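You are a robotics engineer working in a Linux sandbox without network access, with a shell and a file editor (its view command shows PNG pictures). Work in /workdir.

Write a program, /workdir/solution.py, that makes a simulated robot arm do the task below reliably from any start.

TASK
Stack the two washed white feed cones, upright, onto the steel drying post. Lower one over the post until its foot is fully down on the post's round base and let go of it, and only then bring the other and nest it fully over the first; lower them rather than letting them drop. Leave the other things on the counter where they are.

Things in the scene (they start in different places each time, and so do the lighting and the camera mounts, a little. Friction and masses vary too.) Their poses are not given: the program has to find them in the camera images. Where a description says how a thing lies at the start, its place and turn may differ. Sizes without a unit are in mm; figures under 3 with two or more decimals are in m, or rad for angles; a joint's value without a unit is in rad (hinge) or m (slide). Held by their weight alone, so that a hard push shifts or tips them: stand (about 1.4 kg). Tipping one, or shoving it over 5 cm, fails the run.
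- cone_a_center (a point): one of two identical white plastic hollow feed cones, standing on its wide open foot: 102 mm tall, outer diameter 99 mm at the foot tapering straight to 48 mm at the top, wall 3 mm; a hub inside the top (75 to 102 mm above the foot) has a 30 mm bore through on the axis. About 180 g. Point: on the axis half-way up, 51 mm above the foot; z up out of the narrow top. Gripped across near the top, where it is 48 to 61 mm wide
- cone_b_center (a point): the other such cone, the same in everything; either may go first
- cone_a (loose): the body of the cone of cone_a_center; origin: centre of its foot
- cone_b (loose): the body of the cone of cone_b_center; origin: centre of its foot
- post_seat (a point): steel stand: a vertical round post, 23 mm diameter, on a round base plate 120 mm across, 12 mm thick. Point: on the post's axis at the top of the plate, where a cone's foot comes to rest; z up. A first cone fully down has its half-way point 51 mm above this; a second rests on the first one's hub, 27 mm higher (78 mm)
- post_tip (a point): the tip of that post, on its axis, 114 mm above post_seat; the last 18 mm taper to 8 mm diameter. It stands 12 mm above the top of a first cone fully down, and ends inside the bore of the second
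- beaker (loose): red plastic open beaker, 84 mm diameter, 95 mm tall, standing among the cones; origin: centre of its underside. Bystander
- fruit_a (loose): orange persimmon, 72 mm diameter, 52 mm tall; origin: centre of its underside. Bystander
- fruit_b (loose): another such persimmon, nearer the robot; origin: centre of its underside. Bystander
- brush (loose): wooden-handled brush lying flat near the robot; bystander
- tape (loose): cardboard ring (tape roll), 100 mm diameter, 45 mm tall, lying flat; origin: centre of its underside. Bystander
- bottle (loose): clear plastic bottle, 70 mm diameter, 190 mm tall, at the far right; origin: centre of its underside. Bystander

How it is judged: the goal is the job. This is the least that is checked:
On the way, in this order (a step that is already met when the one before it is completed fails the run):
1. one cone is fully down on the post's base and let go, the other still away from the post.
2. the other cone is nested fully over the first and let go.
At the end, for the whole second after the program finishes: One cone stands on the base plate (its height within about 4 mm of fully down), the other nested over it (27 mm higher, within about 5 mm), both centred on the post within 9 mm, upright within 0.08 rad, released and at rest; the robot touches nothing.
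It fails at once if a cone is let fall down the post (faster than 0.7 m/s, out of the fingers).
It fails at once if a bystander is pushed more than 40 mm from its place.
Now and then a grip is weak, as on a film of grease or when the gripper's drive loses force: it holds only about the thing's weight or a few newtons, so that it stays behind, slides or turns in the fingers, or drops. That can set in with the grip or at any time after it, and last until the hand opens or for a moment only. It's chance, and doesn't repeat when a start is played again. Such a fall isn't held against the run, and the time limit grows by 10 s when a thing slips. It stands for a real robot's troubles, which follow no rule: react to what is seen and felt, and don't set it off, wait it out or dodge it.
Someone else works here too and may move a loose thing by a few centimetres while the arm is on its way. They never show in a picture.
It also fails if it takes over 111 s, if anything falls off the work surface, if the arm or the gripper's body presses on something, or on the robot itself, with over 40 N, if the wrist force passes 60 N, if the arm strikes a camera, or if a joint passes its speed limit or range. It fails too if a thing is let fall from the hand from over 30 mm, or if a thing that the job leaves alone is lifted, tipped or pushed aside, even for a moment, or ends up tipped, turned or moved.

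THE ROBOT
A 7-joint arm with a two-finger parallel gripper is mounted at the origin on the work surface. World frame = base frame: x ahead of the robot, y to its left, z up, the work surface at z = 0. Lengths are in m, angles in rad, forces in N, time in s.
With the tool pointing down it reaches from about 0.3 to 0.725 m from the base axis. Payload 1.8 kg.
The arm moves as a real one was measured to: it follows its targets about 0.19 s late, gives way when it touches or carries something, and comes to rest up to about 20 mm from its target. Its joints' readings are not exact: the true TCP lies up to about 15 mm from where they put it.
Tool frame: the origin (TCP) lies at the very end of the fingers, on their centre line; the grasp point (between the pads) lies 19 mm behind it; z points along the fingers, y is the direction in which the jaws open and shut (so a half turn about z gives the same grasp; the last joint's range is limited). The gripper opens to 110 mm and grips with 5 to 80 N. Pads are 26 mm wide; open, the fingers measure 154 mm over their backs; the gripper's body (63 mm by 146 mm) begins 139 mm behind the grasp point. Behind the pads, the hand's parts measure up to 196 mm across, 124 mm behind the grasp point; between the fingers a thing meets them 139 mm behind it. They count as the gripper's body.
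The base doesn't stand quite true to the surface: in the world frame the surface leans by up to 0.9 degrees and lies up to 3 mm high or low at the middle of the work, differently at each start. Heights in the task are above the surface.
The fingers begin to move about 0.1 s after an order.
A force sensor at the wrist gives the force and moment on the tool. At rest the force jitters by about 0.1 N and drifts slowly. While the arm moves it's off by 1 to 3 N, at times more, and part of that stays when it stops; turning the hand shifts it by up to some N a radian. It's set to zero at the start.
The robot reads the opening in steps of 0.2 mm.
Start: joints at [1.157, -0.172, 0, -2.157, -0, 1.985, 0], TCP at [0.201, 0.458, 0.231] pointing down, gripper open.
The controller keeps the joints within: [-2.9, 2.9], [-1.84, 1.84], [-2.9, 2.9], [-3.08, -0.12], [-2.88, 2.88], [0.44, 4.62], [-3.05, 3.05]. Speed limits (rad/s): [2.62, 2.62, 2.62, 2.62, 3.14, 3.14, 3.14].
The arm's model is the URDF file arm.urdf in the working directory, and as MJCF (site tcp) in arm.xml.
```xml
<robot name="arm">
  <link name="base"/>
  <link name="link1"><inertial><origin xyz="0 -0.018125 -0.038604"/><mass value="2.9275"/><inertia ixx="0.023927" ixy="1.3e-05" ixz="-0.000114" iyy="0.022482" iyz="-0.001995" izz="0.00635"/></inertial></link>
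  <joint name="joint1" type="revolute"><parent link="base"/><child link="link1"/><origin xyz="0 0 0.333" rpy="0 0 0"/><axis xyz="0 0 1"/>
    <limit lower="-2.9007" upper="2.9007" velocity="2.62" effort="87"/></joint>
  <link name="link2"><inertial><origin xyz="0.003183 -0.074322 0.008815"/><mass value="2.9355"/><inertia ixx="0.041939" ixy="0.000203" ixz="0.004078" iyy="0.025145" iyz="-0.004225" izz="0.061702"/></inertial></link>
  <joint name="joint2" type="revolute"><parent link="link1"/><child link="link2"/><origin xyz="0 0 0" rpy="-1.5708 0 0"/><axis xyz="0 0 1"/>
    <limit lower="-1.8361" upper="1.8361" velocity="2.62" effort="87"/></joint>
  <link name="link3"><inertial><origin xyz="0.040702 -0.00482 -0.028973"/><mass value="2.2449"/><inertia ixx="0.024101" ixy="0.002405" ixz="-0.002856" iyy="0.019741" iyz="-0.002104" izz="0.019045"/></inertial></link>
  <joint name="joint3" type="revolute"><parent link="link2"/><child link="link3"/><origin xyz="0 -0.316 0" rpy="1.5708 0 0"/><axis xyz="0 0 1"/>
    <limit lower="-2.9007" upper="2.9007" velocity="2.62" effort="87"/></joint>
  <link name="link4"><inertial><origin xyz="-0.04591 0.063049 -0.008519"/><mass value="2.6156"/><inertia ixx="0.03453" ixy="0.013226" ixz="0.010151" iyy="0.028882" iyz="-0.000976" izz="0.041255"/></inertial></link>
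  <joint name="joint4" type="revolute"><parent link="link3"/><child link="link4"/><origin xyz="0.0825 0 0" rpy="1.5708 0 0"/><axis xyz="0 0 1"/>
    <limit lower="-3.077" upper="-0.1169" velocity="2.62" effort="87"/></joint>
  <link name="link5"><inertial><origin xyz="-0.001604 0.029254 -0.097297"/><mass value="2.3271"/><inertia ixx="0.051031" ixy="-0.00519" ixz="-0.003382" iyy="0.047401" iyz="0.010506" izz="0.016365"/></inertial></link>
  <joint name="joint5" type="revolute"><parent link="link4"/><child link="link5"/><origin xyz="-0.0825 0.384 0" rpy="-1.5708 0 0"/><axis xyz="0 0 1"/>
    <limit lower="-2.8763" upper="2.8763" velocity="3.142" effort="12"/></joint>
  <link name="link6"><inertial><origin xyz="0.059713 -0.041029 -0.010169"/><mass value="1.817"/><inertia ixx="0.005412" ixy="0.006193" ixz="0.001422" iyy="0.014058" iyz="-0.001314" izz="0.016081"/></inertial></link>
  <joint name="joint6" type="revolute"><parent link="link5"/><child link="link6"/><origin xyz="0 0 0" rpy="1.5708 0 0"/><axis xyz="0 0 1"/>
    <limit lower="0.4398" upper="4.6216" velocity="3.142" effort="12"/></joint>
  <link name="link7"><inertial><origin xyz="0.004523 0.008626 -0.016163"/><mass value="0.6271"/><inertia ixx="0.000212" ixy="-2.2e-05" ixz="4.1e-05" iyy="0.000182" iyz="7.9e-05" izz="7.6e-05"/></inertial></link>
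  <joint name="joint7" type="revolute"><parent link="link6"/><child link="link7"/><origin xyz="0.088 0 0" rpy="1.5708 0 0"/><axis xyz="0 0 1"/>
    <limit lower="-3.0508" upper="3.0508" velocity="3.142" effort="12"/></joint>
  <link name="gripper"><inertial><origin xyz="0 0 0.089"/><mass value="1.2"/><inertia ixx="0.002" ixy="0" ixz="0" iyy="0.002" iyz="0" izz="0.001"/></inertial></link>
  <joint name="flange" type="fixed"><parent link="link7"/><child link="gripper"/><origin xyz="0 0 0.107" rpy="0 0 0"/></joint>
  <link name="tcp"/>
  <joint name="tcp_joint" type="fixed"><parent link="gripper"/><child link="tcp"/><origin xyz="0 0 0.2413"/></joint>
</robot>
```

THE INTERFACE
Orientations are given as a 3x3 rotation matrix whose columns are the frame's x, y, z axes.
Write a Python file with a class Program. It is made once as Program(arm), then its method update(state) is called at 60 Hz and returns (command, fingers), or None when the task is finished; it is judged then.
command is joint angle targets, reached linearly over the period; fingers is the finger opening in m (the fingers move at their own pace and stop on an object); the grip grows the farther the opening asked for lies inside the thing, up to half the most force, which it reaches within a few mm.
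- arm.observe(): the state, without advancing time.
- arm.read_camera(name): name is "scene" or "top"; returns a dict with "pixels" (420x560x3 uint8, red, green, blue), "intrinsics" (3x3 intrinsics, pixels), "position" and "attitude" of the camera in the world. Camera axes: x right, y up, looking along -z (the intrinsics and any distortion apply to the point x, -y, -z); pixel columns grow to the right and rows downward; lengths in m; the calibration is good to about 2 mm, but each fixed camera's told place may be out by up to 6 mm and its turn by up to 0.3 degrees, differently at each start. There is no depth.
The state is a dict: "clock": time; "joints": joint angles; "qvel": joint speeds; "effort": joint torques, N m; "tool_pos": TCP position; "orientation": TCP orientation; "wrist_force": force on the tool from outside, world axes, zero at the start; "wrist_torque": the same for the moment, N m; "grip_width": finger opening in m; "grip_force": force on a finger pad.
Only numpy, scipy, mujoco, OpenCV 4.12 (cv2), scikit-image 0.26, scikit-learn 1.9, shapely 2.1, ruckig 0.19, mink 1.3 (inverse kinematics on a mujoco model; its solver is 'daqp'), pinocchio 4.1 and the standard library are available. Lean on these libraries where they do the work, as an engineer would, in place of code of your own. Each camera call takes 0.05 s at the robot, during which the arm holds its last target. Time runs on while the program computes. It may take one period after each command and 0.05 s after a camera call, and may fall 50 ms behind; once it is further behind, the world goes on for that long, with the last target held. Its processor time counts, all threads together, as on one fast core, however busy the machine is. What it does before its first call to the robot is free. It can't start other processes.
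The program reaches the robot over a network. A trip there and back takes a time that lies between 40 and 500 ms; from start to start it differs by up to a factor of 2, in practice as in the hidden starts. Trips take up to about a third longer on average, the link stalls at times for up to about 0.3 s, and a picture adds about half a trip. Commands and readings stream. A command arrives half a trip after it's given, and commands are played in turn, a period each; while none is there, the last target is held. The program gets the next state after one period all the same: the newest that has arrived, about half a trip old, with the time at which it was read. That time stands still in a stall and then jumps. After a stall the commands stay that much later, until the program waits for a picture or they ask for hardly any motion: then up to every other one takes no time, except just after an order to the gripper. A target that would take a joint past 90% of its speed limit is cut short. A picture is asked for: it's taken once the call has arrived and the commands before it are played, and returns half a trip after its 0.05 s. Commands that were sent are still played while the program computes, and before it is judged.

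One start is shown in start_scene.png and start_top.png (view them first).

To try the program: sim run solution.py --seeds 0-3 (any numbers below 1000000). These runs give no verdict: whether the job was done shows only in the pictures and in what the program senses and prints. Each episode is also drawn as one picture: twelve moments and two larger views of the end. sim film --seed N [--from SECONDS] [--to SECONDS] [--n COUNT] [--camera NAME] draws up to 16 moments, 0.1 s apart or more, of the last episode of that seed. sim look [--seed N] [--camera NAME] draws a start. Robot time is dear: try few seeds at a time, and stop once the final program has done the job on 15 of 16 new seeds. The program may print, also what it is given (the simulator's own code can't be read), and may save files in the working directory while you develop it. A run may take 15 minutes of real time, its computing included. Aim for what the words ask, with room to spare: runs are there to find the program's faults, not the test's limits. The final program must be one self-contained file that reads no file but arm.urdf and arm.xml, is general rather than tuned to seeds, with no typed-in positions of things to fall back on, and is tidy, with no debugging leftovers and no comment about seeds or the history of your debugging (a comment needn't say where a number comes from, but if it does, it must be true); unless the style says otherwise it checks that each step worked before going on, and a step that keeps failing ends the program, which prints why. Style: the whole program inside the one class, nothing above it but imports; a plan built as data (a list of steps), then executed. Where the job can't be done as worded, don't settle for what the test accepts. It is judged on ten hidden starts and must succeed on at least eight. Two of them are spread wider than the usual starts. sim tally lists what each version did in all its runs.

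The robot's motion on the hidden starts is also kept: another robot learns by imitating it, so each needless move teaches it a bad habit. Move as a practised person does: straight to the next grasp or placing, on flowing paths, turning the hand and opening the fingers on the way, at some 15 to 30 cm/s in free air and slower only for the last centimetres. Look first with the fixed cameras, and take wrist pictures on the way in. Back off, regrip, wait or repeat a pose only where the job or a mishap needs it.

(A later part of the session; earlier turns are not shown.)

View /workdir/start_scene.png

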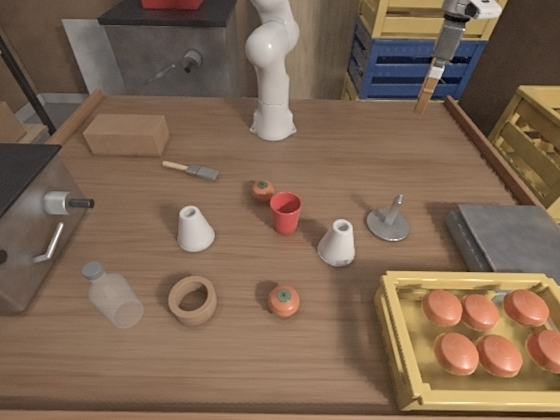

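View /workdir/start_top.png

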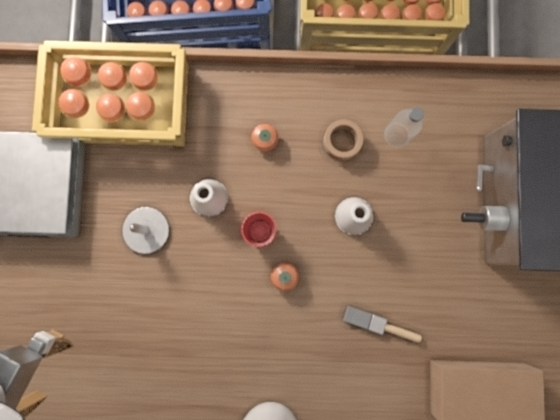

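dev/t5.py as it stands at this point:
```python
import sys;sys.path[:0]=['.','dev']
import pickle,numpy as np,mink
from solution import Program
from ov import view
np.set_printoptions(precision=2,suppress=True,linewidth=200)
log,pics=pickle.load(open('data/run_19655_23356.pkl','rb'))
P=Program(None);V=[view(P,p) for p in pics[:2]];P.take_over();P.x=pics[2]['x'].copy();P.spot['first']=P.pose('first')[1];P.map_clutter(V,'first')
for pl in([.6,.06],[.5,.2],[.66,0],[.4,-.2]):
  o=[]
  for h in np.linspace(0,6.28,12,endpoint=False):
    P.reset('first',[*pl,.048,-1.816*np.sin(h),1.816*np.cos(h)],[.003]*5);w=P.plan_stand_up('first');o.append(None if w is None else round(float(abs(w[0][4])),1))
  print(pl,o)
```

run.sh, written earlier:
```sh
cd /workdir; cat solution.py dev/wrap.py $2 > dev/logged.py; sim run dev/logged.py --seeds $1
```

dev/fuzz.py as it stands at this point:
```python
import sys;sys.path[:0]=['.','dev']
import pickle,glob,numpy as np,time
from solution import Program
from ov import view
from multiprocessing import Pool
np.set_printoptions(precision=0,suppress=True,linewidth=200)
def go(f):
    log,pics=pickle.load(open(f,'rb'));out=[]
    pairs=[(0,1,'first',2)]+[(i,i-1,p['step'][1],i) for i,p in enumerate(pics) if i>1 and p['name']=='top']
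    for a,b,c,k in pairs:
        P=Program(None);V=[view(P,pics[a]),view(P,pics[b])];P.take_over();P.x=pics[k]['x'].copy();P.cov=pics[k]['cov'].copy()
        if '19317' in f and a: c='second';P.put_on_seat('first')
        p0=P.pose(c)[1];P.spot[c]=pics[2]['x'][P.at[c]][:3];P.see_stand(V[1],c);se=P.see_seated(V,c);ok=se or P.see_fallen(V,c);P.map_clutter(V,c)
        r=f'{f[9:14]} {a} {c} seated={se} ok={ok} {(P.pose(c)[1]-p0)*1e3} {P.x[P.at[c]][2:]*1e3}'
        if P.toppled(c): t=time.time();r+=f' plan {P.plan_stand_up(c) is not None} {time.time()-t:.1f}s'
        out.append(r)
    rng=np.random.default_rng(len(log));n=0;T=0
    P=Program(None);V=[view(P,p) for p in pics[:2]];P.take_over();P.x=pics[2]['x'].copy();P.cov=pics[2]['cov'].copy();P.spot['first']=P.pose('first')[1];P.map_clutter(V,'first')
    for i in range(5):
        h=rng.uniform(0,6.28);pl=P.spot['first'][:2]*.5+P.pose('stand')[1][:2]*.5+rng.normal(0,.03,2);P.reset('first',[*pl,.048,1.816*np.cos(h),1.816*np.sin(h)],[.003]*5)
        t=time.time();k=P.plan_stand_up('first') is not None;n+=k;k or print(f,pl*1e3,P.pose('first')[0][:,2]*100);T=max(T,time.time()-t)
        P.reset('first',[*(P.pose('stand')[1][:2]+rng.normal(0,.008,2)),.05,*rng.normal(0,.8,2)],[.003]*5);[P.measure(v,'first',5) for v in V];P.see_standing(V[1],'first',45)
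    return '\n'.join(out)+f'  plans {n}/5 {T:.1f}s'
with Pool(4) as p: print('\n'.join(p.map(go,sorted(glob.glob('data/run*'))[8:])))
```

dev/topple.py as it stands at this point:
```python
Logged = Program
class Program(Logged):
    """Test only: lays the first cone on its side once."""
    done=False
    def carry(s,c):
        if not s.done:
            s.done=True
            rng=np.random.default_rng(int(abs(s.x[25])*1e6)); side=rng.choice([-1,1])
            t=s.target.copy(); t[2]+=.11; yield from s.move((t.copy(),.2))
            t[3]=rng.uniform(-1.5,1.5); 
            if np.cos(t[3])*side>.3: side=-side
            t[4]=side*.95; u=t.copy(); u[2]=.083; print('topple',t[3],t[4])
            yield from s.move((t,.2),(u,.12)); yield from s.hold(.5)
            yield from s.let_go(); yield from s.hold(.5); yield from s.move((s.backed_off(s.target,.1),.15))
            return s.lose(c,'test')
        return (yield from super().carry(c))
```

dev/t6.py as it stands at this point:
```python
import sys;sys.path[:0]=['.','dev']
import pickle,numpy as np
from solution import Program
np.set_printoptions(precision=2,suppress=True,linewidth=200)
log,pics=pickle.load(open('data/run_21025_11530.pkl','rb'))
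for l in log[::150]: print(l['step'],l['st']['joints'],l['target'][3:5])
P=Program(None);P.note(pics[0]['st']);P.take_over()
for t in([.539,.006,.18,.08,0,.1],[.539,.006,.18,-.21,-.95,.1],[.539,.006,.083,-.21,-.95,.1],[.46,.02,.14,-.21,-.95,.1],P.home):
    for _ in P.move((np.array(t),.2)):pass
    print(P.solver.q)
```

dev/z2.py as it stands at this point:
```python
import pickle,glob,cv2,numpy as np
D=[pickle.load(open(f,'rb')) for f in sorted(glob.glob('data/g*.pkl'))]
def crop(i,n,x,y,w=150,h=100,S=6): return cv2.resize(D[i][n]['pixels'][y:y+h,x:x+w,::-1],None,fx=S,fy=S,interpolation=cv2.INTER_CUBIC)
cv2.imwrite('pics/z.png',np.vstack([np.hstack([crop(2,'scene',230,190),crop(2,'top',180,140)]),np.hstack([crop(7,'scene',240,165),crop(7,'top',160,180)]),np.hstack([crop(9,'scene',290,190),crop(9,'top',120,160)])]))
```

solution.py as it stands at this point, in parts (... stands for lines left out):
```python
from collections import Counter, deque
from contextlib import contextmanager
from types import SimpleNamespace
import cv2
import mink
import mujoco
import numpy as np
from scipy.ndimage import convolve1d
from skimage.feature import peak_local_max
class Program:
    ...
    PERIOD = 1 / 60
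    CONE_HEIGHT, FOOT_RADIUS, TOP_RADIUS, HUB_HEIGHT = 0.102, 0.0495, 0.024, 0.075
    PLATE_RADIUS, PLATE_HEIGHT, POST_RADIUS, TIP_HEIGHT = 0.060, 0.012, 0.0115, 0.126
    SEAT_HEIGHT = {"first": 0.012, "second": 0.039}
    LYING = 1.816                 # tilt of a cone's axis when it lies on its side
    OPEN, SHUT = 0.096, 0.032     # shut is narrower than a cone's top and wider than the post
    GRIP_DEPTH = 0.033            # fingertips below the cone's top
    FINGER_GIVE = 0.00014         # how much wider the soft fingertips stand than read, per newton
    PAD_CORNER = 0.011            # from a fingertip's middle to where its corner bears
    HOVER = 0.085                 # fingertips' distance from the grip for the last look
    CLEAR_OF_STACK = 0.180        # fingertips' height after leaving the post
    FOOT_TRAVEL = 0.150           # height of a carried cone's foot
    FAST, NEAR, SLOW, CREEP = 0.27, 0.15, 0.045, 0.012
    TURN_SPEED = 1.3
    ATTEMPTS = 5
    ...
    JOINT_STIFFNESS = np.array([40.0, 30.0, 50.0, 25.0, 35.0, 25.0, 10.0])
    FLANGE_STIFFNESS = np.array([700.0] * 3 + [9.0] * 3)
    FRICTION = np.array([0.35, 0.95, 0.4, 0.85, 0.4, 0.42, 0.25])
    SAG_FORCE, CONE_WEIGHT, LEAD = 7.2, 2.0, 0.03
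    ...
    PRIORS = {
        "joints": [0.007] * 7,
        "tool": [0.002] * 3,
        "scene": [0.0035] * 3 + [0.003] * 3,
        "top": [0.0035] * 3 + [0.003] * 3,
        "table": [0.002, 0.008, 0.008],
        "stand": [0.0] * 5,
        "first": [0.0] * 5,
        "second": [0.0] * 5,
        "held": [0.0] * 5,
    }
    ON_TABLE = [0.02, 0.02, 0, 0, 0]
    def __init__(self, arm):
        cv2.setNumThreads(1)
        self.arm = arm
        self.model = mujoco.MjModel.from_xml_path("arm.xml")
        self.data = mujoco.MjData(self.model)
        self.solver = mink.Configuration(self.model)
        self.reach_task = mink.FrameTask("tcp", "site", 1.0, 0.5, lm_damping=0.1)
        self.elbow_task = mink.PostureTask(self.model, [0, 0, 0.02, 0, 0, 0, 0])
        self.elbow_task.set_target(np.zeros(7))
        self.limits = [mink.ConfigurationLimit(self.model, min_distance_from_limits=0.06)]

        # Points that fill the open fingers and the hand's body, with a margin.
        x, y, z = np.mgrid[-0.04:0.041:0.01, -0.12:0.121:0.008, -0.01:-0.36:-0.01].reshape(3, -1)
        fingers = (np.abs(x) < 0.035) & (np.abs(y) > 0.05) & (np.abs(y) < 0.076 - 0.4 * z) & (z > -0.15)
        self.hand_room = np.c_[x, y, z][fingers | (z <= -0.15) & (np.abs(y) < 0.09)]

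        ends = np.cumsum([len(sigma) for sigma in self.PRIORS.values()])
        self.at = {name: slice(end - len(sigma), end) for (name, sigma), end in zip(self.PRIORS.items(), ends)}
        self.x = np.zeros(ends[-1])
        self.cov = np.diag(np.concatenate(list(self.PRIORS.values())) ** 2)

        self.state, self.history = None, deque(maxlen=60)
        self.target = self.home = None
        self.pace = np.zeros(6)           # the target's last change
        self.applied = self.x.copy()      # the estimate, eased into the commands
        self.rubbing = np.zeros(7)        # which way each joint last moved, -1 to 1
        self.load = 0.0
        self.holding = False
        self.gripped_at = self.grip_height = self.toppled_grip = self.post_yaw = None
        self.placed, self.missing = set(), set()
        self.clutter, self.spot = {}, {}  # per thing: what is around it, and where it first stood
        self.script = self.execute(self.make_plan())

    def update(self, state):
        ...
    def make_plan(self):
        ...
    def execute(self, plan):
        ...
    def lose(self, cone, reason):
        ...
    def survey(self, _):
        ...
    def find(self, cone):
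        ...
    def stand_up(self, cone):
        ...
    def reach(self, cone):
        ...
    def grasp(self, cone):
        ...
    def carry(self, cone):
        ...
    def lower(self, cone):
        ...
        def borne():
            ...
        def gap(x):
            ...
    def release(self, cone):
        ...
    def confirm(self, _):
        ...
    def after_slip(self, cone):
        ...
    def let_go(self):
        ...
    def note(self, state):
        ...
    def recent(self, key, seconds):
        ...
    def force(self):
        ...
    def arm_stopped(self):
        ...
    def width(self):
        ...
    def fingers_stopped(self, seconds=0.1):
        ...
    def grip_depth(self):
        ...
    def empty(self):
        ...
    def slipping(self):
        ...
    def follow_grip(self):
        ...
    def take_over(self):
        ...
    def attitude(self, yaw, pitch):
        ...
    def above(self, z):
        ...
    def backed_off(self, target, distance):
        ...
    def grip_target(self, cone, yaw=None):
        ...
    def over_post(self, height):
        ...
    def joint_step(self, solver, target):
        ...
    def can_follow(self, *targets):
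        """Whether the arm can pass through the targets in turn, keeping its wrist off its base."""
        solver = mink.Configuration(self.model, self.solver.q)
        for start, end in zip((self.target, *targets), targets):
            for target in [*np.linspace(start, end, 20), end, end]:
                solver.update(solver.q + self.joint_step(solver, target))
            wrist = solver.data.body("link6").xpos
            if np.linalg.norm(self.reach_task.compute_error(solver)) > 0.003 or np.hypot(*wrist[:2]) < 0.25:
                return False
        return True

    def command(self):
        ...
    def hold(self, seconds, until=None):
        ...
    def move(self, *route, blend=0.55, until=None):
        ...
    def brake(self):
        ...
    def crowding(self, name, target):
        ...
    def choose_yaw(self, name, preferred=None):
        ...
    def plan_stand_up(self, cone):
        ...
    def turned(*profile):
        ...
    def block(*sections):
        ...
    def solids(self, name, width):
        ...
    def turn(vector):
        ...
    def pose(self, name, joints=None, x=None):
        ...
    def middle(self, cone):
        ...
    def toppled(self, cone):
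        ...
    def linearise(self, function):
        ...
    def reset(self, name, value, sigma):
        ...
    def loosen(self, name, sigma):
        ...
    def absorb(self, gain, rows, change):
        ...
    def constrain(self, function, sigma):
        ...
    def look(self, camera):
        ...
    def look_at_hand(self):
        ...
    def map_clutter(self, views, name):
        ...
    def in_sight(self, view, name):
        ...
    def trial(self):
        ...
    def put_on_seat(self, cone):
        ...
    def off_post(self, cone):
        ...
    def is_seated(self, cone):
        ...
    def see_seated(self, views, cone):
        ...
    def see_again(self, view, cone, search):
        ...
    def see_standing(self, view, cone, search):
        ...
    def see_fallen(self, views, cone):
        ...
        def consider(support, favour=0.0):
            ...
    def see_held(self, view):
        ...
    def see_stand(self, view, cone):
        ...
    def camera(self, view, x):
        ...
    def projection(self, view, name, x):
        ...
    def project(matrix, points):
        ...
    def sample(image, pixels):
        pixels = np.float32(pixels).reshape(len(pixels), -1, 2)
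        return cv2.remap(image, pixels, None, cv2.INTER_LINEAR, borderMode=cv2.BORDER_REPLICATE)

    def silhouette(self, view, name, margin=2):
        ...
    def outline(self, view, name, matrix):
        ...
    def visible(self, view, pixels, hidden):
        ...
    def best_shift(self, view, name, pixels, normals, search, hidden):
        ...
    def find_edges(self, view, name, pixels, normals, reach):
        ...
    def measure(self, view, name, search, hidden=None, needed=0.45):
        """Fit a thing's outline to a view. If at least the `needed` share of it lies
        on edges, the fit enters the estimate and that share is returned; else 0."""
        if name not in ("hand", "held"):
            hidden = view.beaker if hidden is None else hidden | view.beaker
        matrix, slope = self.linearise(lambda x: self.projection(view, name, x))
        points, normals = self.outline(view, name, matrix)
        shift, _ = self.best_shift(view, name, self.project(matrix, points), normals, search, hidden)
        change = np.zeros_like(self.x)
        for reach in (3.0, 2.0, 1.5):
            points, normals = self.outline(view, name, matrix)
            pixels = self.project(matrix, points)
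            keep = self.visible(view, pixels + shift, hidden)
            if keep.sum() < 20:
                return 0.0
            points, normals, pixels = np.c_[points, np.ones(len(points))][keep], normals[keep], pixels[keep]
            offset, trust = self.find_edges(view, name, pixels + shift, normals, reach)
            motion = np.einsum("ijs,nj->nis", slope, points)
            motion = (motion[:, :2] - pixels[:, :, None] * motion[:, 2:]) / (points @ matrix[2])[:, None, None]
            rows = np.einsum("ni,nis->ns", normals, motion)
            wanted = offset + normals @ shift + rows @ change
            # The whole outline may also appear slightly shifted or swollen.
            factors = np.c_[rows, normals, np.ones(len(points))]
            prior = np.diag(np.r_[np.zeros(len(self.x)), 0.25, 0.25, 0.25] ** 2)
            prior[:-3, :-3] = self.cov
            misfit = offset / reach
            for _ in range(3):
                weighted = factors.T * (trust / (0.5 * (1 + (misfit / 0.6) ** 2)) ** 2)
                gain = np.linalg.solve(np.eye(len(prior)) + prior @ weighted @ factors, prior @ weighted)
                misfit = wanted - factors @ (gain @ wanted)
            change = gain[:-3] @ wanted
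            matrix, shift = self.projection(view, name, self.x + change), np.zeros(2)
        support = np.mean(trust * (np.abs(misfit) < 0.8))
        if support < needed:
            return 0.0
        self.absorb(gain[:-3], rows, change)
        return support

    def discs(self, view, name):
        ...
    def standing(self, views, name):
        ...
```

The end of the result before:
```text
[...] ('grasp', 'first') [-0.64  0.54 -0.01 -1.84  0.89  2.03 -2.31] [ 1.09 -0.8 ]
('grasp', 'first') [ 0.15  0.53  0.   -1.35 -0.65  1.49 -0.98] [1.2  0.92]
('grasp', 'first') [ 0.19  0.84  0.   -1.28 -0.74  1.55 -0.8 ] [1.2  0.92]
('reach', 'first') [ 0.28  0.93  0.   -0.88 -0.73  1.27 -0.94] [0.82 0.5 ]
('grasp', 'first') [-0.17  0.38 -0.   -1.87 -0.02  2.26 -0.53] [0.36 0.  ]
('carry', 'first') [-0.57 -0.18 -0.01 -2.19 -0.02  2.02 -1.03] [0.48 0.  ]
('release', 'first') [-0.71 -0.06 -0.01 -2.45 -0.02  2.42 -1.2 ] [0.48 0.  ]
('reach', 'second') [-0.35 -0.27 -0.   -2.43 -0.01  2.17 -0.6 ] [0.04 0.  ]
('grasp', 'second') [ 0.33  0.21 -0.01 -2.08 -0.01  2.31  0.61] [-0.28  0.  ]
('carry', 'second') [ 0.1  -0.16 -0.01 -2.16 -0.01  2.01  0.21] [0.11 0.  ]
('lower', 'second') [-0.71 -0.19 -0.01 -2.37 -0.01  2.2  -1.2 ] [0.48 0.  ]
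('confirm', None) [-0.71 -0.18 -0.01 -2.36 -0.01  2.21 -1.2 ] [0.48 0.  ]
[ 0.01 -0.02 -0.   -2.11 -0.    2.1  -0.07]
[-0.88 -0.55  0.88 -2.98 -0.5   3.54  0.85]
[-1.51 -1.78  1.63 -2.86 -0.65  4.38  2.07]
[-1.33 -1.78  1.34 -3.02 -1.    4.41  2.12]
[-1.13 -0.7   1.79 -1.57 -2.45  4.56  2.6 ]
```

```bash
cd /workdir; python - <<'E'
s=open('solution.py').read()
def rep(a,b):
    global s
    assert s.count(a)==1,a
    s=s.replace(a,b)
rep("""in turn, keeping its wrist off its base.\"\"\"""","""in turn, with its elbow up
        and its wrist neither stretched straight nor close to its base.\"\"\"""")
rep("""                solver.update(solver.q + self.joint_step(solver, target))
""","""                solver.update(solver.q + self.joint_step(solver, target))
                if abs(solver.q[2]) > 0.2 or abs(solver.q[4]) > 1.8 or solver.q[5] > 2.95:
                    return False
""")
rep("""        points, normals = self.outline(view, name, matrix)
        shift, _ =""","""        points, normals = self.outline(view, name, matrix)
        if len(points) < 20:
            return 0.0
        shift, _ =""")
rep("""        pixels = np.float32(pixels).reshape(len(pixels), -1, 2)
""","""        if len(pixels) == 0:
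            return np.zeros((0, 1), image.dtype)
        pixels = np.float32(pixels).reshape(len(pixels), -1, 2)
""")
open('solution.py','w').write(s)
f=open('dev/fuzz.py').read()
f=f.replace("P.see_standing(V[1],'first',45)","P.see_standing(V[1],'first',45)\n    for i in range(150):\n        P.reset('first',[*(P.pose('stand')[1][:2]+rng.normal(0,.01,2)*(1 if i%3 else 60)),rng.uniform(0,.1),*rng.normal(0,.6,2)],[.02,.02,.03,.2,.2]);[P.measure(v,'first',5,needed=.1) for v in V]")
open('dev/fuzz.py','w').write(f)
t=open('dev/topple.py').read().replace("t[3]=rng.uniform(-1.5,1.5); ","t[3]=.5 if s.spot['stand'][1]<0 else 1.3; side=1").replace("if np.cos(t[3])*side>.3: side=-side","pass")
open('dev/topple.py','w').write(t)
E
OMP_NUM_THREADS=1 python dev/t5.py; OMP_NUM_THREADS=1 python dev/fuzz.py 2>&1 | grep -c "ok=True"; OMP_NUM_THREADS=1 python dev/fuzz.py 2>&1 | grep -v "ok=True" | tail; bash dev/run.sh 11 dev/topple.py | grep -v grasp | cut -c1-170; sim tally | tail -2
```

```text
[0.6, 0.06] [0.2, 0.2, 0.4, 0.6, 0.6, 0.8, 0.2, 0.6, 0.6, 0.6, 0.4, 0.2]
[0.5, 0.2] [0.4, 0.2, 0.4, 0.6, 1.0, 1.0, 0.2, 0.2, 1.0, 0.8, 1.0, 0.6]
[0.66, 0] [0.0, 0.0, 0.2, 0.6, 0.8, 0.6, 0.2, 0.6, 0.6, 0.8, 0.2, 0.0]
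[0.4, -0.2] [0.6, 1.0, 1.0, 1.0, 0.0, 0.0, 0.0, 0.4, 0.4, 0.4, 0.6, 0.6]
Still running in the background as job /tmp/bash_jobs.1000/9affe7129607 (pid 13753).
```

```bash
cd /workdir; ps -eo pid,pcpu,rss,etime,cmd | grep -E "fuzz|sim" | head -20; cat /tmp/bash_jobs.1000/9affe7129607/stderr | tail; kill -- -$(cat /tmp/bash_jobs.1000/9affe7129607/pid)
```

```text
13787  0.0  2636       00:00 grep -E fuzz|sim
```

```bash
cd /workdir; sed -i 's/^with Pool.*/for f in sorted(glob.glob("data\/run*"))[8:][int(sys.argv[1])::4]: print(go(f),flush=True)/' dev/fuzz.py; for i in 0 1 2 3; do (ulimit -v 4000000; OMP_NUM_THREADS=1 timeout 400 python -X faulthandler dev/fuzz.py $i > dev/fz$i.txt 2>&1; echo rc $?) & done; wait; grep -c ok=True dev/fz?.txt; grep -hv ok=True dev/fz?.txt | cut -c1-200 | head -40
```

```text
rc 1
rc 1
rc 1
rc 1
dev/fz0.txt:0
dev/fz1.txt:1
dev/fz2.txt:3
dev/fz3.txt:0
Traceback (most recent call last):
  File "/workdir/dev/fuzz.py", line 26, in <module>
    for f in sorted(glob.glob("data/run*"))[8:][int(sys.argv[1])::4]: print(go(f),flush=True)
                                                                            ~~^^^
  File "/workdir/dev/fuzz.py", line 24, in go
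    P.reset('first',[*(P.pose('stand')[1][:2]+rng.normal(0,.01,2)*(1 if i%3 else 60)),rng.uniform(0,.1),*rng.normal(0,.6,2)],[.02,.02,.03,.2,.2]);[P.measure(v,'first',5,needed=.1) for v in V]
                                                                                                                                                   ~~~~~~~~~^^^^^^^^^^^^^^^^^^^^^^^
  File "/workdir/solution.py", line 877, in measure
    shift, _ = self.best_shift(view, name, self.project(matrix, points), normals, search, hidden)
               ~~~~~~~~~~~~~~~^^^^^^^^^^^^^^^^^^^^^^^^^^^^^^^^^^^^^^^^^^^^^^^^^^^^^^^^^^^^^^^^^^^
  File "/workdir/solution.py", line 842, in best_shift
    xx, xy, yy = (self.sample(image, at) for image in view.edges)
    ^^^^^^^^^^
  File "/workdir/solution.py", line 842, in <genexpr>
    xx, xy, yy = (self.sample(image, at) for image in view.edges)
                  ~~~~~~~~~~~^^^^^^^^^^^
  File "/workdir/solution.py", line 795, in sample
    return cv2.remap(image, pixels, None, cv2.INTER_LINEAR, borderMode=cv2.BORDER_REPLICATE)
           ~~~~~~~~~^^^^^^^^^^^^^^^^^^^^^^^^^^^^^^^^^^^^^^^^^^^^^^^^^^^^^^^^^^^^^^^^^^^^^^^^
cv2.error: OpenCV(4.12.0) /io/opencv/modules/imgproc/src/imgwarp.cpp:1713: error: (-215:Assertion failed) dst.cols < SHRT_MAX && dst.rows < SHRT_MAX && src.cols < SHRT_MAX && src.rows < SHRT_MAX in fu

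Traceback (most recent call last):
  File "/workdir/dev/fuzz.py", line 26, in <module>
    for f in sorted(glob.glob("data/run*"))[8:][int(sys.argv[1])::4]: print(go(f),flush=True)
                                                                            ~~^^^
  File "/workdir/dev/fuzz.py", line 24, in go
    P.reset('first',[*(P.pose('stand')[1][:2]+rng.normal(0,.01,2)*(1 if i%3 else 60)),rng.uniform(0,.1),*rng.normal(0,.6,2)],[.02,.02,.03,.2,.2]);[P.measure(v,'first',5,needed=.1) for v in V]
                                                                                                                                                   ~~~~~~~~~^^^^^^^^^^^^^^^^^^^^^^^
  File "/workdir/solution.py", line 877, in measure
    shift, _ = self.best_shift(view, name, self.project(matrix, points), normals, search, hidden)
               ~~~~~~~~~~~~~~~^^^^^^^^^^^^^^^^^^^^^^^^^^^^^^^^^^^^^^^^^^^^^^^^^^^^^^^^^^^^^^^^^^^
  File "/workdir/solution.py", line 842, in best_shift
    xx, xy, yy = (self.sample(image, at) for image in view.edges)
    ^^^^^^^^^^
  File "/workdir/solution.py", line 842, in <genexpr>
    xx, xy, yy = (self.sample(image, at) for image in view.edges)
                  ~~~~~~~~~~~^^^^^^^^^^^
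  File "/workdir/solution.py", line 795, in sample
    return cv2.remap(image, pixels, None, cv2.INTER_LINEAR, borderMode=cv2.BORDER_REPLICATE)
           ~~~~~~~~~^^^^^^^^^^^^^^^^^^^^^^^^^^^^^^^^^^^^^^^^^^^^^^^^^^^^^^^^^^^^^^^^^^^^^^^^
```

```bash
cd /workdir; sed -i "s/\*(P.pose('stand')\[1\]\[:2\]+rng.normal(0,.01,2)\*(1 if i%3 else 60))/*(P.pose('stand')[1][:2]+rng.normal(0,.01,2) if i%3 else rng.uniform([.05,-.7],[.9,.7]))/" dev/fuzz.py; for i in 0 1 2 3; do (ulimit -v 4000000; OMP_NUM_THREADS=1 timeout 400 python -X faulthandler dev/fuzz.py $i > dev/fz$i.txt 2>&1; echo rc $?) & done; wait; grep -c ok=True dev/fz?.txt; grep -hv ok=True dev/fz?.txt | cut -c1-200 | head -20; grep -ho "plans ./5" dev/fz?.txt | sort | uniq -c; timeout 900 bash dev/run.sh 11 dev/topple.py | grep -v grasp | cut -c1-170; sim tally | tail -2
```

```text
rc 0
rc 0
rc 0
rc 0
dev/fz0.txt:7
dev/fz1.txt:6
dev/fz2.txt:7
dev/fz3.txt:6
     21 plans 5/5
seed 11: ran (32.15 s, 4.56 s of it while the program computed)
  peaks (forces smoothed over 0.04 s; joint_speed as a share of its limit): {'wrist_N': 12.11, 'joint_speed': 0.53}
  printed:
    stand [ 483.8 -317.7] cones [538.8   5.7] [476.9 239.5]
    [0.7] survey None err [-7.1 -6.4 -4.7] off [-7.1 -6.4 -4.7] yaw 1.16 w 110.4 gf 0 Fz -0.0
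    topple 0.5 0.95
    [11.7] carry first err [-79.4 -30.7 -35. ] off [-7.7  1.8 -1.8] yaw 0.50 w 95.9 gf 0 Fz -0.5 held [-0.5  0.  31.5  0.  -0.2]
    'carry' failed: test.
    [17.0] find first err [ 60.4 134.1  79.2] off [-6.5 -1.2 -5.4] yaw 1.16 w 110.4 gf 0 Fz 0.3 pose [  515.5    -3.6    47.2 -1382.6  1171.1] pitch 0.00
    'stand_up' failed: the toppled first cone is out of reach.
    [20.1] find first err [ 61.7 134.1  79.5] off [-6.2 -1.  -5.1] yaw 1.16 w 110.4 gf 0 Fz 0.3 pose [  515.4    -3.3    46.9 -1378.9  1174.6] pitch 0.00
    'stand_up' failed: the toppled first cone is out of reach.
    [23.2] find first err [ 62.  134.   79.7] off [-5.9 -1.1 -4.9] yaw 1.16 w 110.4 gf 0 Fz 0.3 pose [  515.7    -3.4    47.1 -1383.8  1171.9] pitch 0.00
    'stand_up' failed: the toppled first cone is out of reach.
    [26.6] find first err [ 62.3 133.9  79.8] off [-5.6 -1.2 -4.8] yaw 1.16 w 110.4 gf 0 Fz 0.3 pose [  515.6    -3.3    47.1 -1384.4  1173.6] pitch 0.00
    'stand_up' failed: the toppled first cone is out of reach.
    [29.9] find first err [ 62.3 133.8  80.2] off [-5.4 -1.3 -4.4] yaw 1.16 w 110.4 gf 0 Fz 0.3 pose [  515.5    -3.3    46.9 -1380.7  1173.1] pitch 0.00
    Stopping, 'stand_up' keeps failing: the toppled first cone is out of reach.
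    data/run_24980_13871.pkl
seed 11 drawn, picture: /workdir/pics/film_65_11.png
1 run
version 14, dev/logged.py: 1 runs, on seeds 11; peak wrist force 12 N, highest fall 4 mm, largest shift of a thing to be left alone 17 mm
The program as it stands hasn't run.
```

```bash
cd /workdir; python - <<'E'
s=open('solution.py').read()
def rep(a,b):
    global s
    assert s.count(a)==1,a
    s=s.replace(a,b)
rep("""                if abs(solver.q[2]) > 0.2 or abs(solver.q[4]) > 1.8 or solver.q[5] > 2.95:
                    return False
""","")
rep("""in turn, with its elbow up
        and its wrist neither stretched straight nor close to its base.\"\"\"""","""in turn, keeping its wrist off its base.\"\"\"""")
rep("""        self.data = mujoco.MjData(self.model)
""","""        # Keep the elbow up, and the elbow and the wrist short of straight, so that neither can flip.
        self.model.jnt_range[2:6] = [(-0.3, 0.3), (-3.07, -0.52), (-1.9, 1.9), (0.44, 3.0)]
        self.data = mujoco.MjData(self.model)
""")
open('solution.py','w').write(s)
t=open('dev/topple.py').read().replace("t[3]=.5 if s.spot['stand'][1]<0 else 1.3; side=1","t[3]=-1.3; side=-1")
open('dev/topple.py','w').write(t)
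E
cat > dev/t6.py <<'E'
import sys;sys.path[:0]=['.','dev']
import pickle,numpy as np
from solution import Program
np.set_printoptions(precision=3,suppress=True,linewidth=200)
log,pics=pickle.load(open('data/run_21025_11530.pkl','rb'))
P=Program(None);P.note(pics[0]['st']);P.take_over()
for t in([.54,0,.18,-.21,-.95,.1],[.54,0,.083,-.21,-.95,.1],P.home,[.54,0,.18,.5,.95,.1],[.54,0,.08,.5,.95,.1],P.home,[.74,0,.225,0,0,.1],[.74,0,.07,0,0,.1],[.8,.1,.225,0,0,.1],[.28,0,.06,0,0,.1],[.2,-.22,.06,1.7,0,.1],[.3,.4,.06,-1.7,0,.1],P.home):
    Q=np.array([q for q,_ in P.move((np.array(t),.27))])
    print(np.array(t[:5]),P.solver.q,'err %.1f'%(1e3*np.linalg.norm(P.pose('hand',P.solver.q)[1]-t[:3])),'vmax %.1f'%(abs(np.diff(Q,axis=0)).max()*60))
E
python dev/t6.py; OMP_NUM_THREADS=1 timeout 600 python dev/t5.py; timeout 900 bash dev/run.sh 10,11 dev/topple.py | grep -v grasp | cut -c1-170; sim tally | tail -2
```

```text
[ 0.54  0.    0.18 -0.21 -0.95] [ 0.252 -0.476 -0.24  -2.789 -1.84   2.835  1.923] err 30.5 vmax 3.8
[ 0.54   0.     0.083 -0.21  -0.95 ] [ 0.034 -0.26   0.14  -2.731 -1.84   2.77   2.158] err 68.9 vmax 1.1
[0.2   0.455 0.226 1.157 0.   ] [ 1.157 -0.177  0.    -2.175 -0.     1.998  0.   ] err 0.0 vmax 4.5
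[0.54 0.   0.18 0.5  0.95] [ 0.241  1.095 -0.114 -0.58  -0.276  0.812 -0.466] err 27.6 vmax 2.8
[0.54 0.   0.08 0.5  0.95] [ 0.22   1.227 -0.076 -0.58  -0.262  0.932 -0.403] err 20.1 vmax 0.3
[0.2   0.455 0.226 1.157 0.   ] [ 1.157 -0.177  0.    -2.175 -0.     1.998  0.   ] err 0.0 vmax 5.4
[0.74  0.    0.225 0.    0.   ] [ 0.     0.675 -0.    -0.993 -0.     1.667 -0.   ] err 0.0 vmax 1.3
[0.74 0.   0.07 0.   0.  ] [ 0.     0.725 -0.    -1.306 -0.     2.031 -0.   ] err 0.0 vmax 0.7
[0.8   0.1   0.225 0.    0.   ] [ 0.124  0.93   0.    -0.58  -0.     1.547  0.124] err 25.8 vmax 2.3
[0.28 0.   0.06 0.   0.  ] [ 0.    -0.616 -0.001 -3.01  -0.001  2.379  0.   ] err 10.0 vmax 5.4
[ 0.2  -0.22  0.06  1.7   0.  ] [-0.833 -0.588 -0.    -3.007 -0.     2.419 -2.533] err 0.0 vmax 3.4
[ 0.3   0.4   0.06 -1.7   0.  ] [ 0.752  0.015  0.169 -2.423  0.     2.441  2.566] err 12.2 vmax 3.6
[0.2   0.455 0.226 1.157 0.   ] [ 1.157 -0.177 -0.    -2.175 -0.     1.998  0.   ] err 0.0 vmax 2.4
[0.6, 0.06] [0.2, 0.2, 0.4, 0.6, 0.6, 1.0, 0.2, 0.6, 0.6, 0.6, 0.6, 0.2]
[0.5, 0.2] [0.4, 0.2, 0.4, 0.6, 1.0, 1.0, 0.2, 0.2, 1.0, 0.8, 1.0, 0.6]
[0.66, 0] [0.0, 0.0, 0.2, 0.6, 0.8, 0.6, 0.2, 0.6, 0.6, 0.8, 0.2, 0.0]
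[0.4, -0.2] [0.6, 1.0, 1.0, 1.0, 0.0, 0.0, 0.0, 0.8, 1.0, 0.8, 0.6, 0.6]
seed 10: ran (38.38 s, 0.28 s of it while the program computed)
  peaks (forces smoothed over 0.04 s; joint_speed as a share of its limit): {'wrist_N': 15.53, 'joint_speed': 0.6}
  printed:
    stand [515.5 229.7] cones [453.5  -6. ] [ 397.2 -311.1]
    [0.8] survey None err [ 1.6 -4.1 -3.2] off [ 1.6 -4.1 -3.2] yaw 1.16 w 110.4 gf 0 Fz 0.0
    topple -1.3 -0.95
    [12.1] carry first err [  6.3 -20.4 -18.1] off [-6.3 -1.1 -5.3] yaw -1.30 w 95.9 gf 0 Fz -0.5 held [-0.8  0.  32.1  0.  -0.2]
    'carry' failed: test.
    [13.7] find first err [2.5 2.1 1.5] off [-6.9  0.4 -5.8] yaw -1.30 w 95.9 gf 0 Fz -0.1 pose [459.4 -17.    0.    0.    0. ] pitch -0.95
          hand 0.00 [0. 0. 0.]
    [20.6] carry first err [ 1.5  0.6 -2.7] off [-5.6  5.4 -7.6] yaw -0.37 w 55.7 gf 39 Fz -1.2 held [-5.4 -0.1 29.7 22.  45. ]
    [22.7] lower first err [-0.1  0.2 10.6] off [-6.2  4.2 -7.4] yaw -0.37 w 55.7 gf 39 Fz 2.7 foot [ 4.4  0.1 11.2]
    [32.7] carry second err [ 1.4 -1.2 -1.3] off [-5.5  5.2 -7. ] yaw -0.37 w 56.2 gf 39 Fz -1.5 held [-4.7 -0.1 30.3 11.9 30.2]
    [34.6] lower second err [ 0.   0.8 11. ] off [-5.8  4.4 -6.7] yaw -0.37 w 56.2 gf 39 Fz 2.5 foot [ 2.8  0.3 38.7]
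    Both cones are on the post.
    data/run_25212_15337.pkl
seed 11: ran (56.23 s, 1.23 s of it while the program computed)
  peaks (forces smoothed over 0.04 s; joint_speed as a share of its limit): {'wrist_N': 5.11, 'joint_speed': 0.59}
  printed:
    stand [ 483.8 -317.7] cones [538.8   5.7] [476.9 239.5]
    [0.7] survey None err [-7.1 -6.4 -4.7] off [-7.1 -6.4 -4.7] yaw 1.16 w 110.4 gf 0 Fz -0.0
    topple -1.3 -0.95
    [12.0] carry first err [  6.1 -15.8 -14.6] off [-6.8 -3.8 -2.3] yaw -1.30 w 95.9 gf 0 Fz -1.2 held [-0.4 -0.  31.8  0.  -0.1]
    'carry' failed: test.
    [17.2] find first err [ 1.4  0.3 -0.2] off [-9.7 -1.6 -7.2] yaw 1.16 w 110.4 gf 0 Fz 0.1 pose [  533.6   -13.8    48.9 -1728.6  -597.7] pitch 0.00
    [31.2] stand_up first err [  1.6  -1.8 -27.4] off [-4.3  5.8 -4.2] yaw -1.60 w 95.9 gf 0 Fz -0.4 pose [534.7   5.7   0.    0.    0. ] pitch 1.13
    [38.4] carry first err [-0.9  1.1 -1.5] off [-1.   6.8 -7.1] yaw 0.60 w 55.7 gf 39 Fz -1.7 held [-2.2 -1.1 29.8 -7.6 59.7]
    [40.5] lower first err [-0.4  0.2 10.7] off [-2.6  7.6 -7. ] yaw 0.60 w 55.7 gf 39 Fz 3.7 foot [ 4.1  3.  11.1]
    [50.5] carry second err [ 0.6  1.2 -0.8] off [-1.6  7.4 -6.3] yaw 0.60 w 55.7 gf 39 Fz -0.9 held [-1.7 -0.5 29.7 -5.2 34.4]
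    [52.4] lower second err [ 0.1 -0.5 10.5] off [-3.   8.  -6.2] yaw 0.60 w 55.9 gf 39 Fz 3.0 foot [ 2.5  1.3 38.7]
    Both cones are on the post.
    data/run_25276_15339.pkl
seed 10 drawn, picture: /workdir/pics/film_67_10.png
seed 11 drawn, picture: /workdir/pics/film_67_11.png
2 run
version 15, dev/logged.py: 2 runs, on seeds 10-11; peak wrist force 16 N, highest fall 5 mm, largest shift of a thing to be left alone 1 mm
The program as it stands hasn't run.
```

```bash
cd /workdir; python - <<'E'
import pickle,numpy as np
log,_=pickle.load(open('data/run_25212_15337.pkl','rb'));l=max(log,key=lambda l:np.linalg.norm(l['st']['wrist_force']));print(l['step'],l['st']['clock'],l['st']['wrist_force'],l['st']['grip_width'])
E
awk 'length>120{print FNR}' solution.py; timeout 1500 sim run solution.py --seeds 300-307 | grep -v "drawn\|printed"
```

```text
('carry', 'first') 9.5 [-4.18015904  2.79009529 16.49903446] 0.032053
seed 300: ran (26.94 s, 0.12 s of it while the program computed)
  peaks (forces smoothed over 0.04 s; joint_speed as a share of its limit): {'wrist_N': 3.97, 'joint_speed': 0.47}; upsets: ['cone_a was moved 15 mm at 2.9 s']
    Both cones are on the post.
seed 301: ran (28.09 s, 0.11 s of it while the program computed)
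  peaks (forces smoothed over 0.04 s; joint_speed as a share of its limit): {'wrist_N': 13.56, 'joint_speed': 0.35}; upsets: ['cone_a was moved 23 mm at 2.3 s']
    'carry' failed: the first cone stayed behind.
    Both cones are on the post.
seed 302: ran (27.16 s, 0.23 s of it while the program computed)
  peaks (forces smoothed over 0.04 s; joint_speed as a share of its limit): {'wrist_N': 8.41, 'joint_speed': 0.35}; upsets: ['cone_a was moved 35 mm at 3.1 s']
    Both cones are on the post.
seed 303: ran (29.74 s, 0.12 s of it while the program computed)
  peaks (forces smoothed over 0.04 s; joint_speed as a share of its limit): {'wrist_N': 13.95, 'joint_speed': 0.36}
    'carry' failed: the second cone stayed behind.
    Both cones are on the post.
seed 304: ran (26.11 s, 0.12 s of it while the program computed)
  peaks (forces smoothed over 0.04 s; joint_speed as a share of its limit): {'wrist_N': 6.71, 'joint_speed': 0.34}
    Both cones are on the post.
seed 305: ran (29.16 s, 0.19 s of it while the program computed)
  peaks (forces smoothed over 0.04 s; joint_speed as a share of its limit): {'wrist_N': 6.59, 'joint_speed': 0.34}; upsets: ['cone_a was moved 32 mm at 3.3 s']
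    Both cones are on the post.
seed 306: ran (25.17 s, 0.18 s of it while the program computed)
  peaks (forces smoothed over 0.04 s; joint_speed as a share of its limit): {'wrist_N': 5.39, 'joint_speed': 0.34}; upsets: ['cone_a was moved 31 mm at 2.2 s']
    Both cones are on the post.
seed 307: ran (25.47 s, 0.17 s of it while the program computed)
  peaks (forces smoothed over 0.04 s; joint_speed as a share of its limit): {'wrist_N': 4.67, 'joint_speed': 0.51}
    Both cones are on the post.
8 run
```

```bash
cd /workdir; timeout 1500 sim run solution.py --seeds 308-315 | grep -v "drawn\|printed"; sim tally solution.py | tail -1; python - <<'E'
import cv2,glob,numpy as np
T=[]
for s in range(300,316):
    b=cv2.imread(sorted(glob.glob(f'pics/film_*_{s}.png'))[-1])[675:,600:].copy()
    cv2.putText(b,str(s),(5,440),0,1,(0,255,255),2);T.append(cv2.resize(b,(540,405)))
cv2.imwrite('pics/z.png',np.vstack([np.hstack(T[i:i+4]) for i in range(0,16,4)]))
E
grep -n -i "seed\|debug\|pickle\|open(" solution.py; wc -l solution.py
```

View /workdir/pics/z.png

```text
seed 308: ran (32.88 s, 0.19 s of it while the program computed)
  peaks (forces smoothed over 0.04 s; joint_speed as a share of its limit): {'wrist_N': 15.3, 'joint_speed': 0.5}; upsets: ['cone_a was moved 21 mm at 3.2 s']
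    'carry' failed: the second cone stayed behind.
    Both cones are on the post.
seed 309: ran (27.23 s, 0.2 s of it while the program computed)
  peaks (forces smoothed over 0.04 s; joint_speed as a share of its limit): {'wrist_N': 4.57, 'joint_speed': 0.25}
    Both cones are on the post.
seed 310: ran (24.29 s, 0.13 s of it while the program computed)
  peaks (forces smoothed over 0.04 s; joint_speed as a share of its limit): {'wrist_N': 4.15, 'joint_speed': 0.45}
    Both cones are on the post.
seed 311: ran (25.16 s, 0.18 s of it while the program computed)
  peaks (forces smoothed over 0.04 s; joint_speed as a share of its limit): {'wrist_N': 4.19, 'joint_speed': 0.34}
    Both cones are on the post.
seed 312: ran (29.84 s, 0.15 s of it while the program computed)
  peaks (forces smoothed over 0.04 s; joint_speed as a share of its limit): {'wrist_N': 6.84, 'joint_speed': 0.35}; upsets: ['cone_a was moved 31 mm at 4.0 s']
    Both cones are on the post.
seed 313: ran (26.26 s, 0.2 s of it while the program computed)
  peaks (forces smoothed over 0.04 s; joint_speed as a share of its limit): {'wrist_N': 6.61, 'joint_speed': 0.35}; upsets: ['cone_a was moved 16 mm at 2.6 s']
    Both cones are on the post.
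seed 314: ran (26.69 s, 0.2 s of it while the program computed)
  peaks (forces smoothed over 0.04 s; joint_speed as a share of its limit): {'wrist_N': 5.29, 'joint_speed': 0.32}; upsets: ['cone_a was moved 18 mm at 14.3 s']
    Both cones are on the post.
seed 315: ran (26.02 s, 0.19 s of it while the program computed)
  peaks (forces smoothed over 0.04 s; joint_speed as a share of its limit): {'wrist_N': 5.62, 'joint_speed': 0.33}
    Both cones are on the post.
8 run
version 16, solution.py as it stands: 16 runs, on seeds 300-315; peak wrist force 15 N, highest fall 0 mm, largest shift of a thing to be left alone 0 mm
929 solution.py
```

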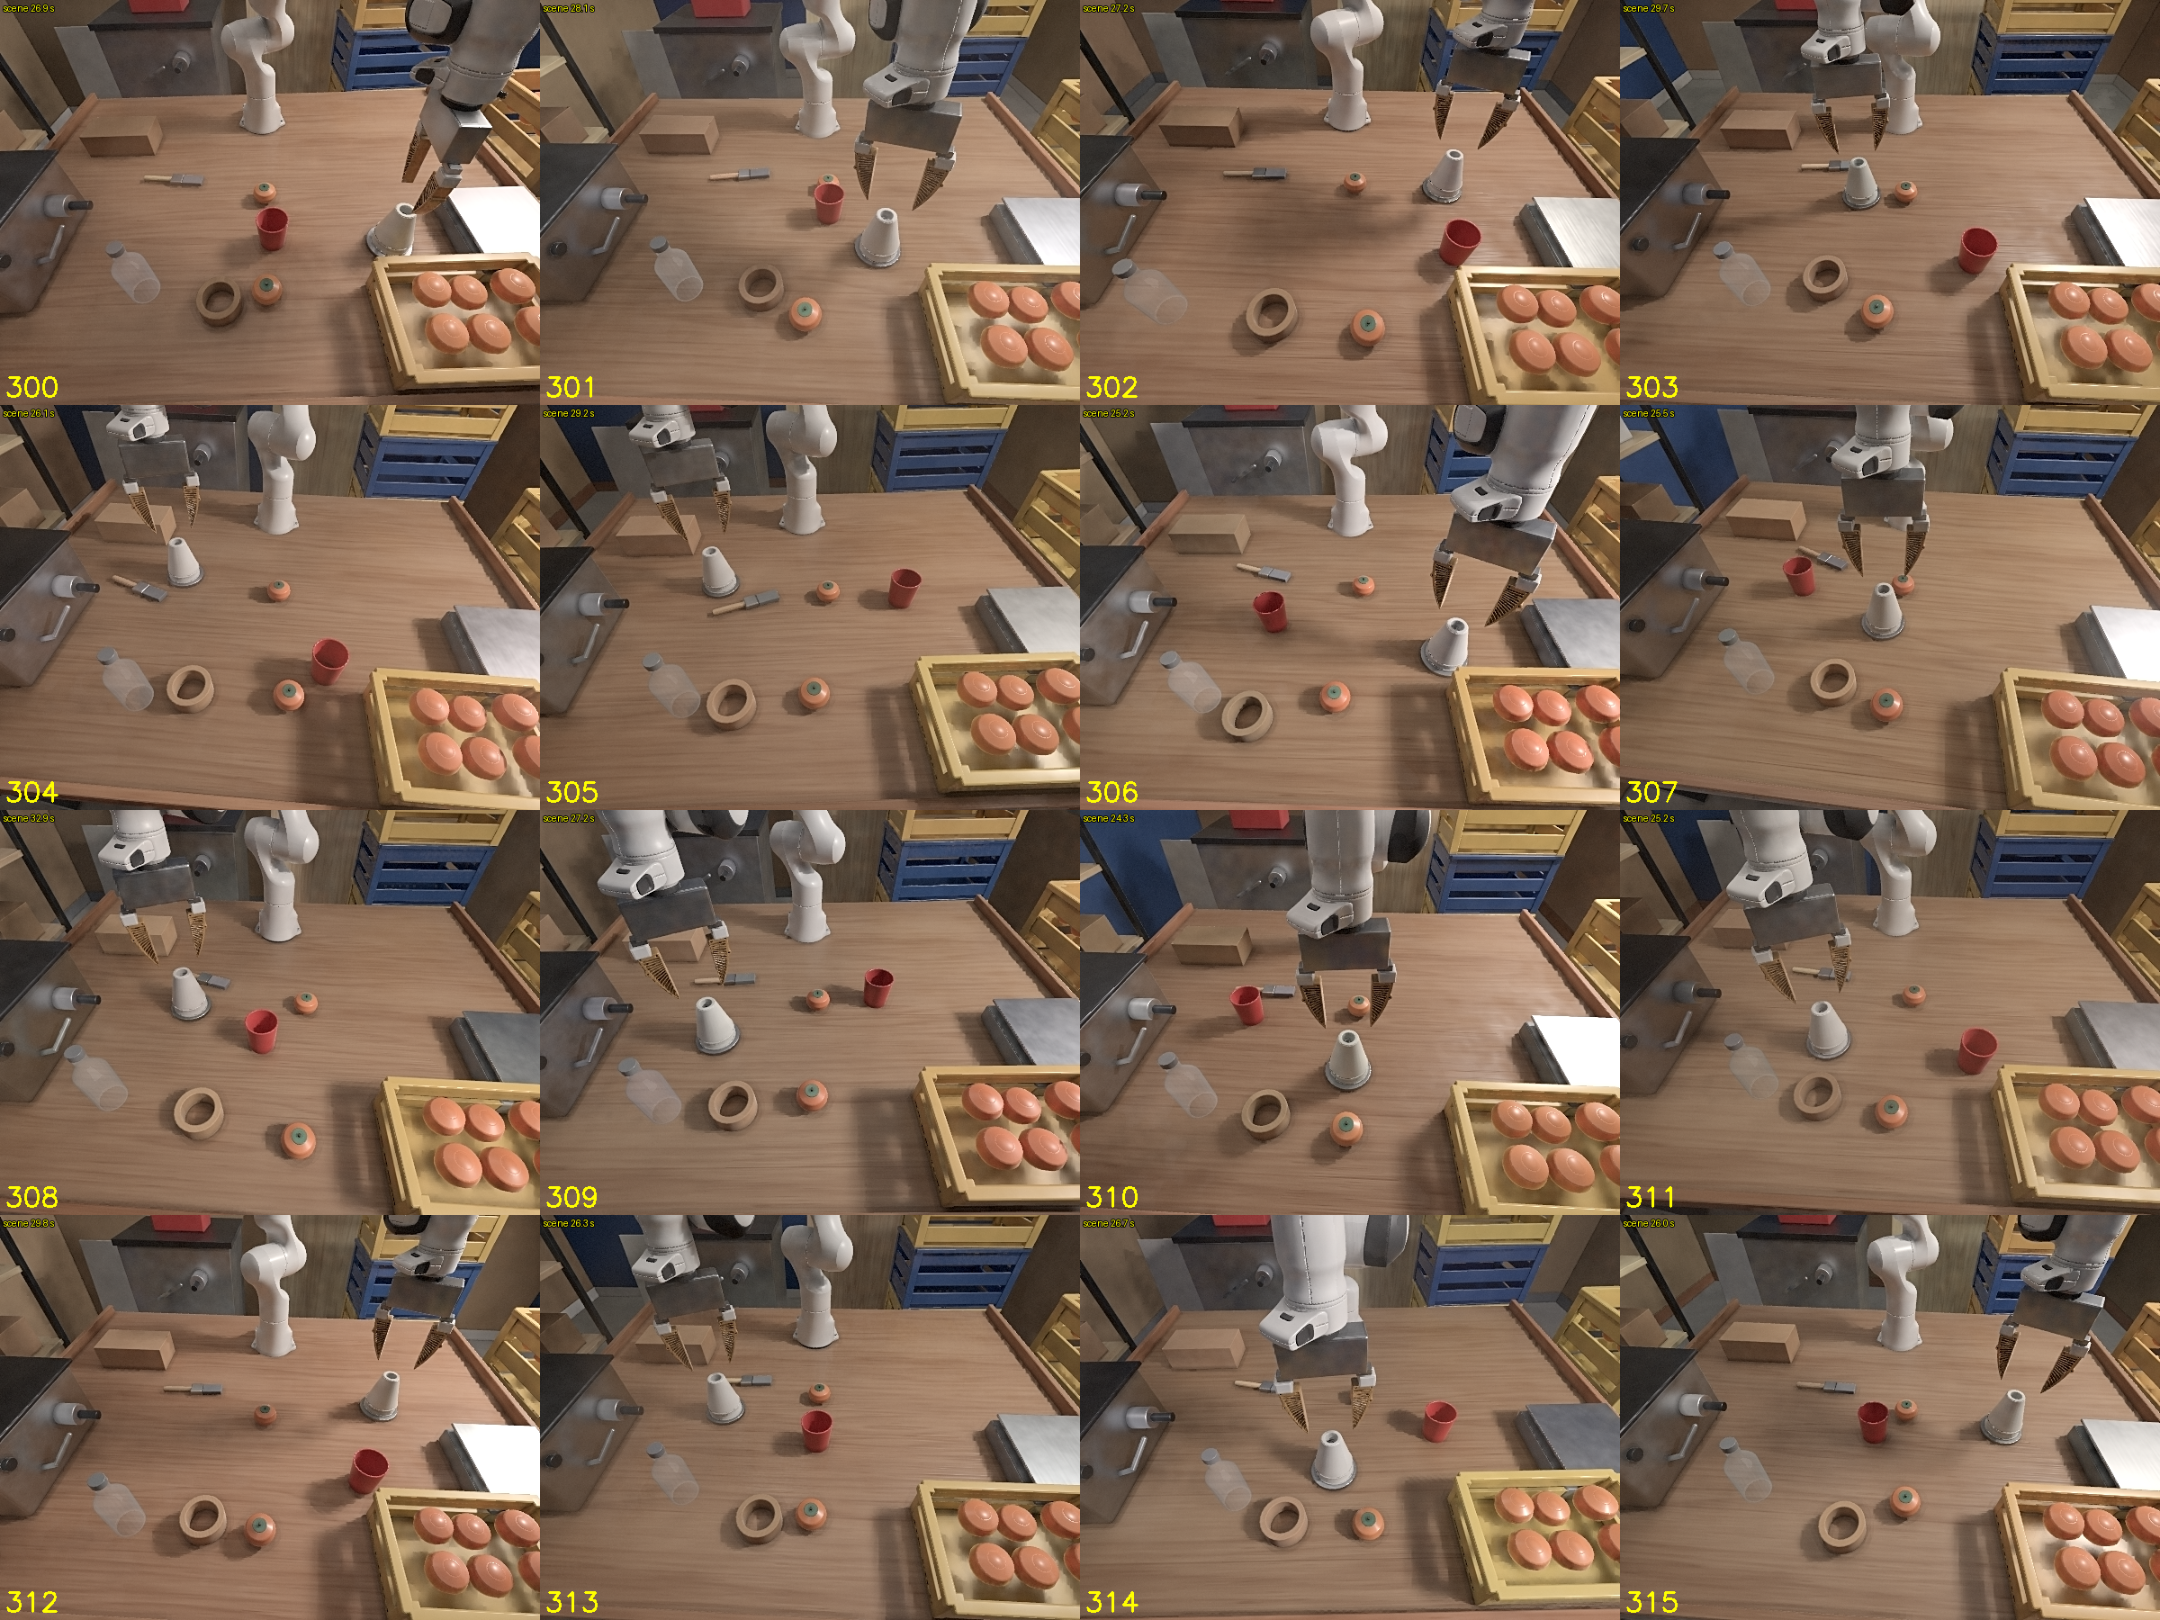

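```bash
cd /workdir && python -m py_compile solution.py && wc -l solution.py && grep -nE "^[a-zA-Z]" solution.py && grep -niE "seed|debug|open\(" solution.py; sim tally | tail -40
```

```text
929 solution.py
1:from collections import Counter, deque
2:from contextlib import contextmanager
3:from types import SimpleNamespace
5:import cv2
6:import mink
7:import mujoco
8:import numpy as np
9:from scipy.ndimage import convolve1d
10:from skimage.feature import peak_local_max
13:class Program:
versions 1-4: 19 runs
version 5, dev/logged.py: 6 runs, on seeds 2-7; peak wrist force 14 N, highest fall 0 mm, largest shift of a thing to be left alone 0 mm
version 6, dev/logged.py: 6 runs, on seeds 3,8-12; peak wrist force 18 N, highest fall 0 mm, largest shift of a thing to be left alone 0 mm
version 7, dev/logged.py: 2 runs, on seeds 10-11; peak wrist force 7 N, highest fall 6 mm, largest shift of a thing to be left alone 11 mm
version 8, dev/logged.py: 6 runs, on seeds 2,4-8; peak wrist force 23 N, highest fall 123 mm, largest shift of a thing to be left alone 0 mm
version 9, dev/logged.py: 2 runs, on seeds 2,8; peak wrist force 21 N, highest fall 77 mm, largest shift of a thing to be left alone 0 mm
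version 10, dev/logged.py: 4 runs, on seeds 100-103; peak wrist force 9 N, highest fall 0 mm, largest shift of a thing to be left alone 0 mm
version 11, solution.py: 16 runs, on seeds 200-215; peak wrist force 14 N, highest fall 0 mm, largest shift of a thing to be left alone 0 mm
version 12, dev/logged.py: 1 runs, on seeds 101; peak wrist force 12 N, highest fall 2 mm, largest shift of a thing to be left alone 0 mm
version 13, dev/logged.py: 2 runs, on seeds 11,101; peak wrist force 8 N, highest fall 2 mm, largest shift of a thing to be left alone 7 mm
version 14, dev/logged.py: 1 runs, on seeds 11; peak wrist force 12 N, highest fall 4 mm, largest shift of a thing to be left alone 17 mm
version 15, dev/logged.py: 2 runs, on seeds 10-11; peak wrist force 16 N, highest fall 5 mm, largest shift of a thing to be left alone 1 mm
version 16, solution.py as it stands: 16 runs, on seeds 300-315; peak wrist force 15 N, highest fall 0 mm, largest shift of a thing to be left alone 0 mm
```

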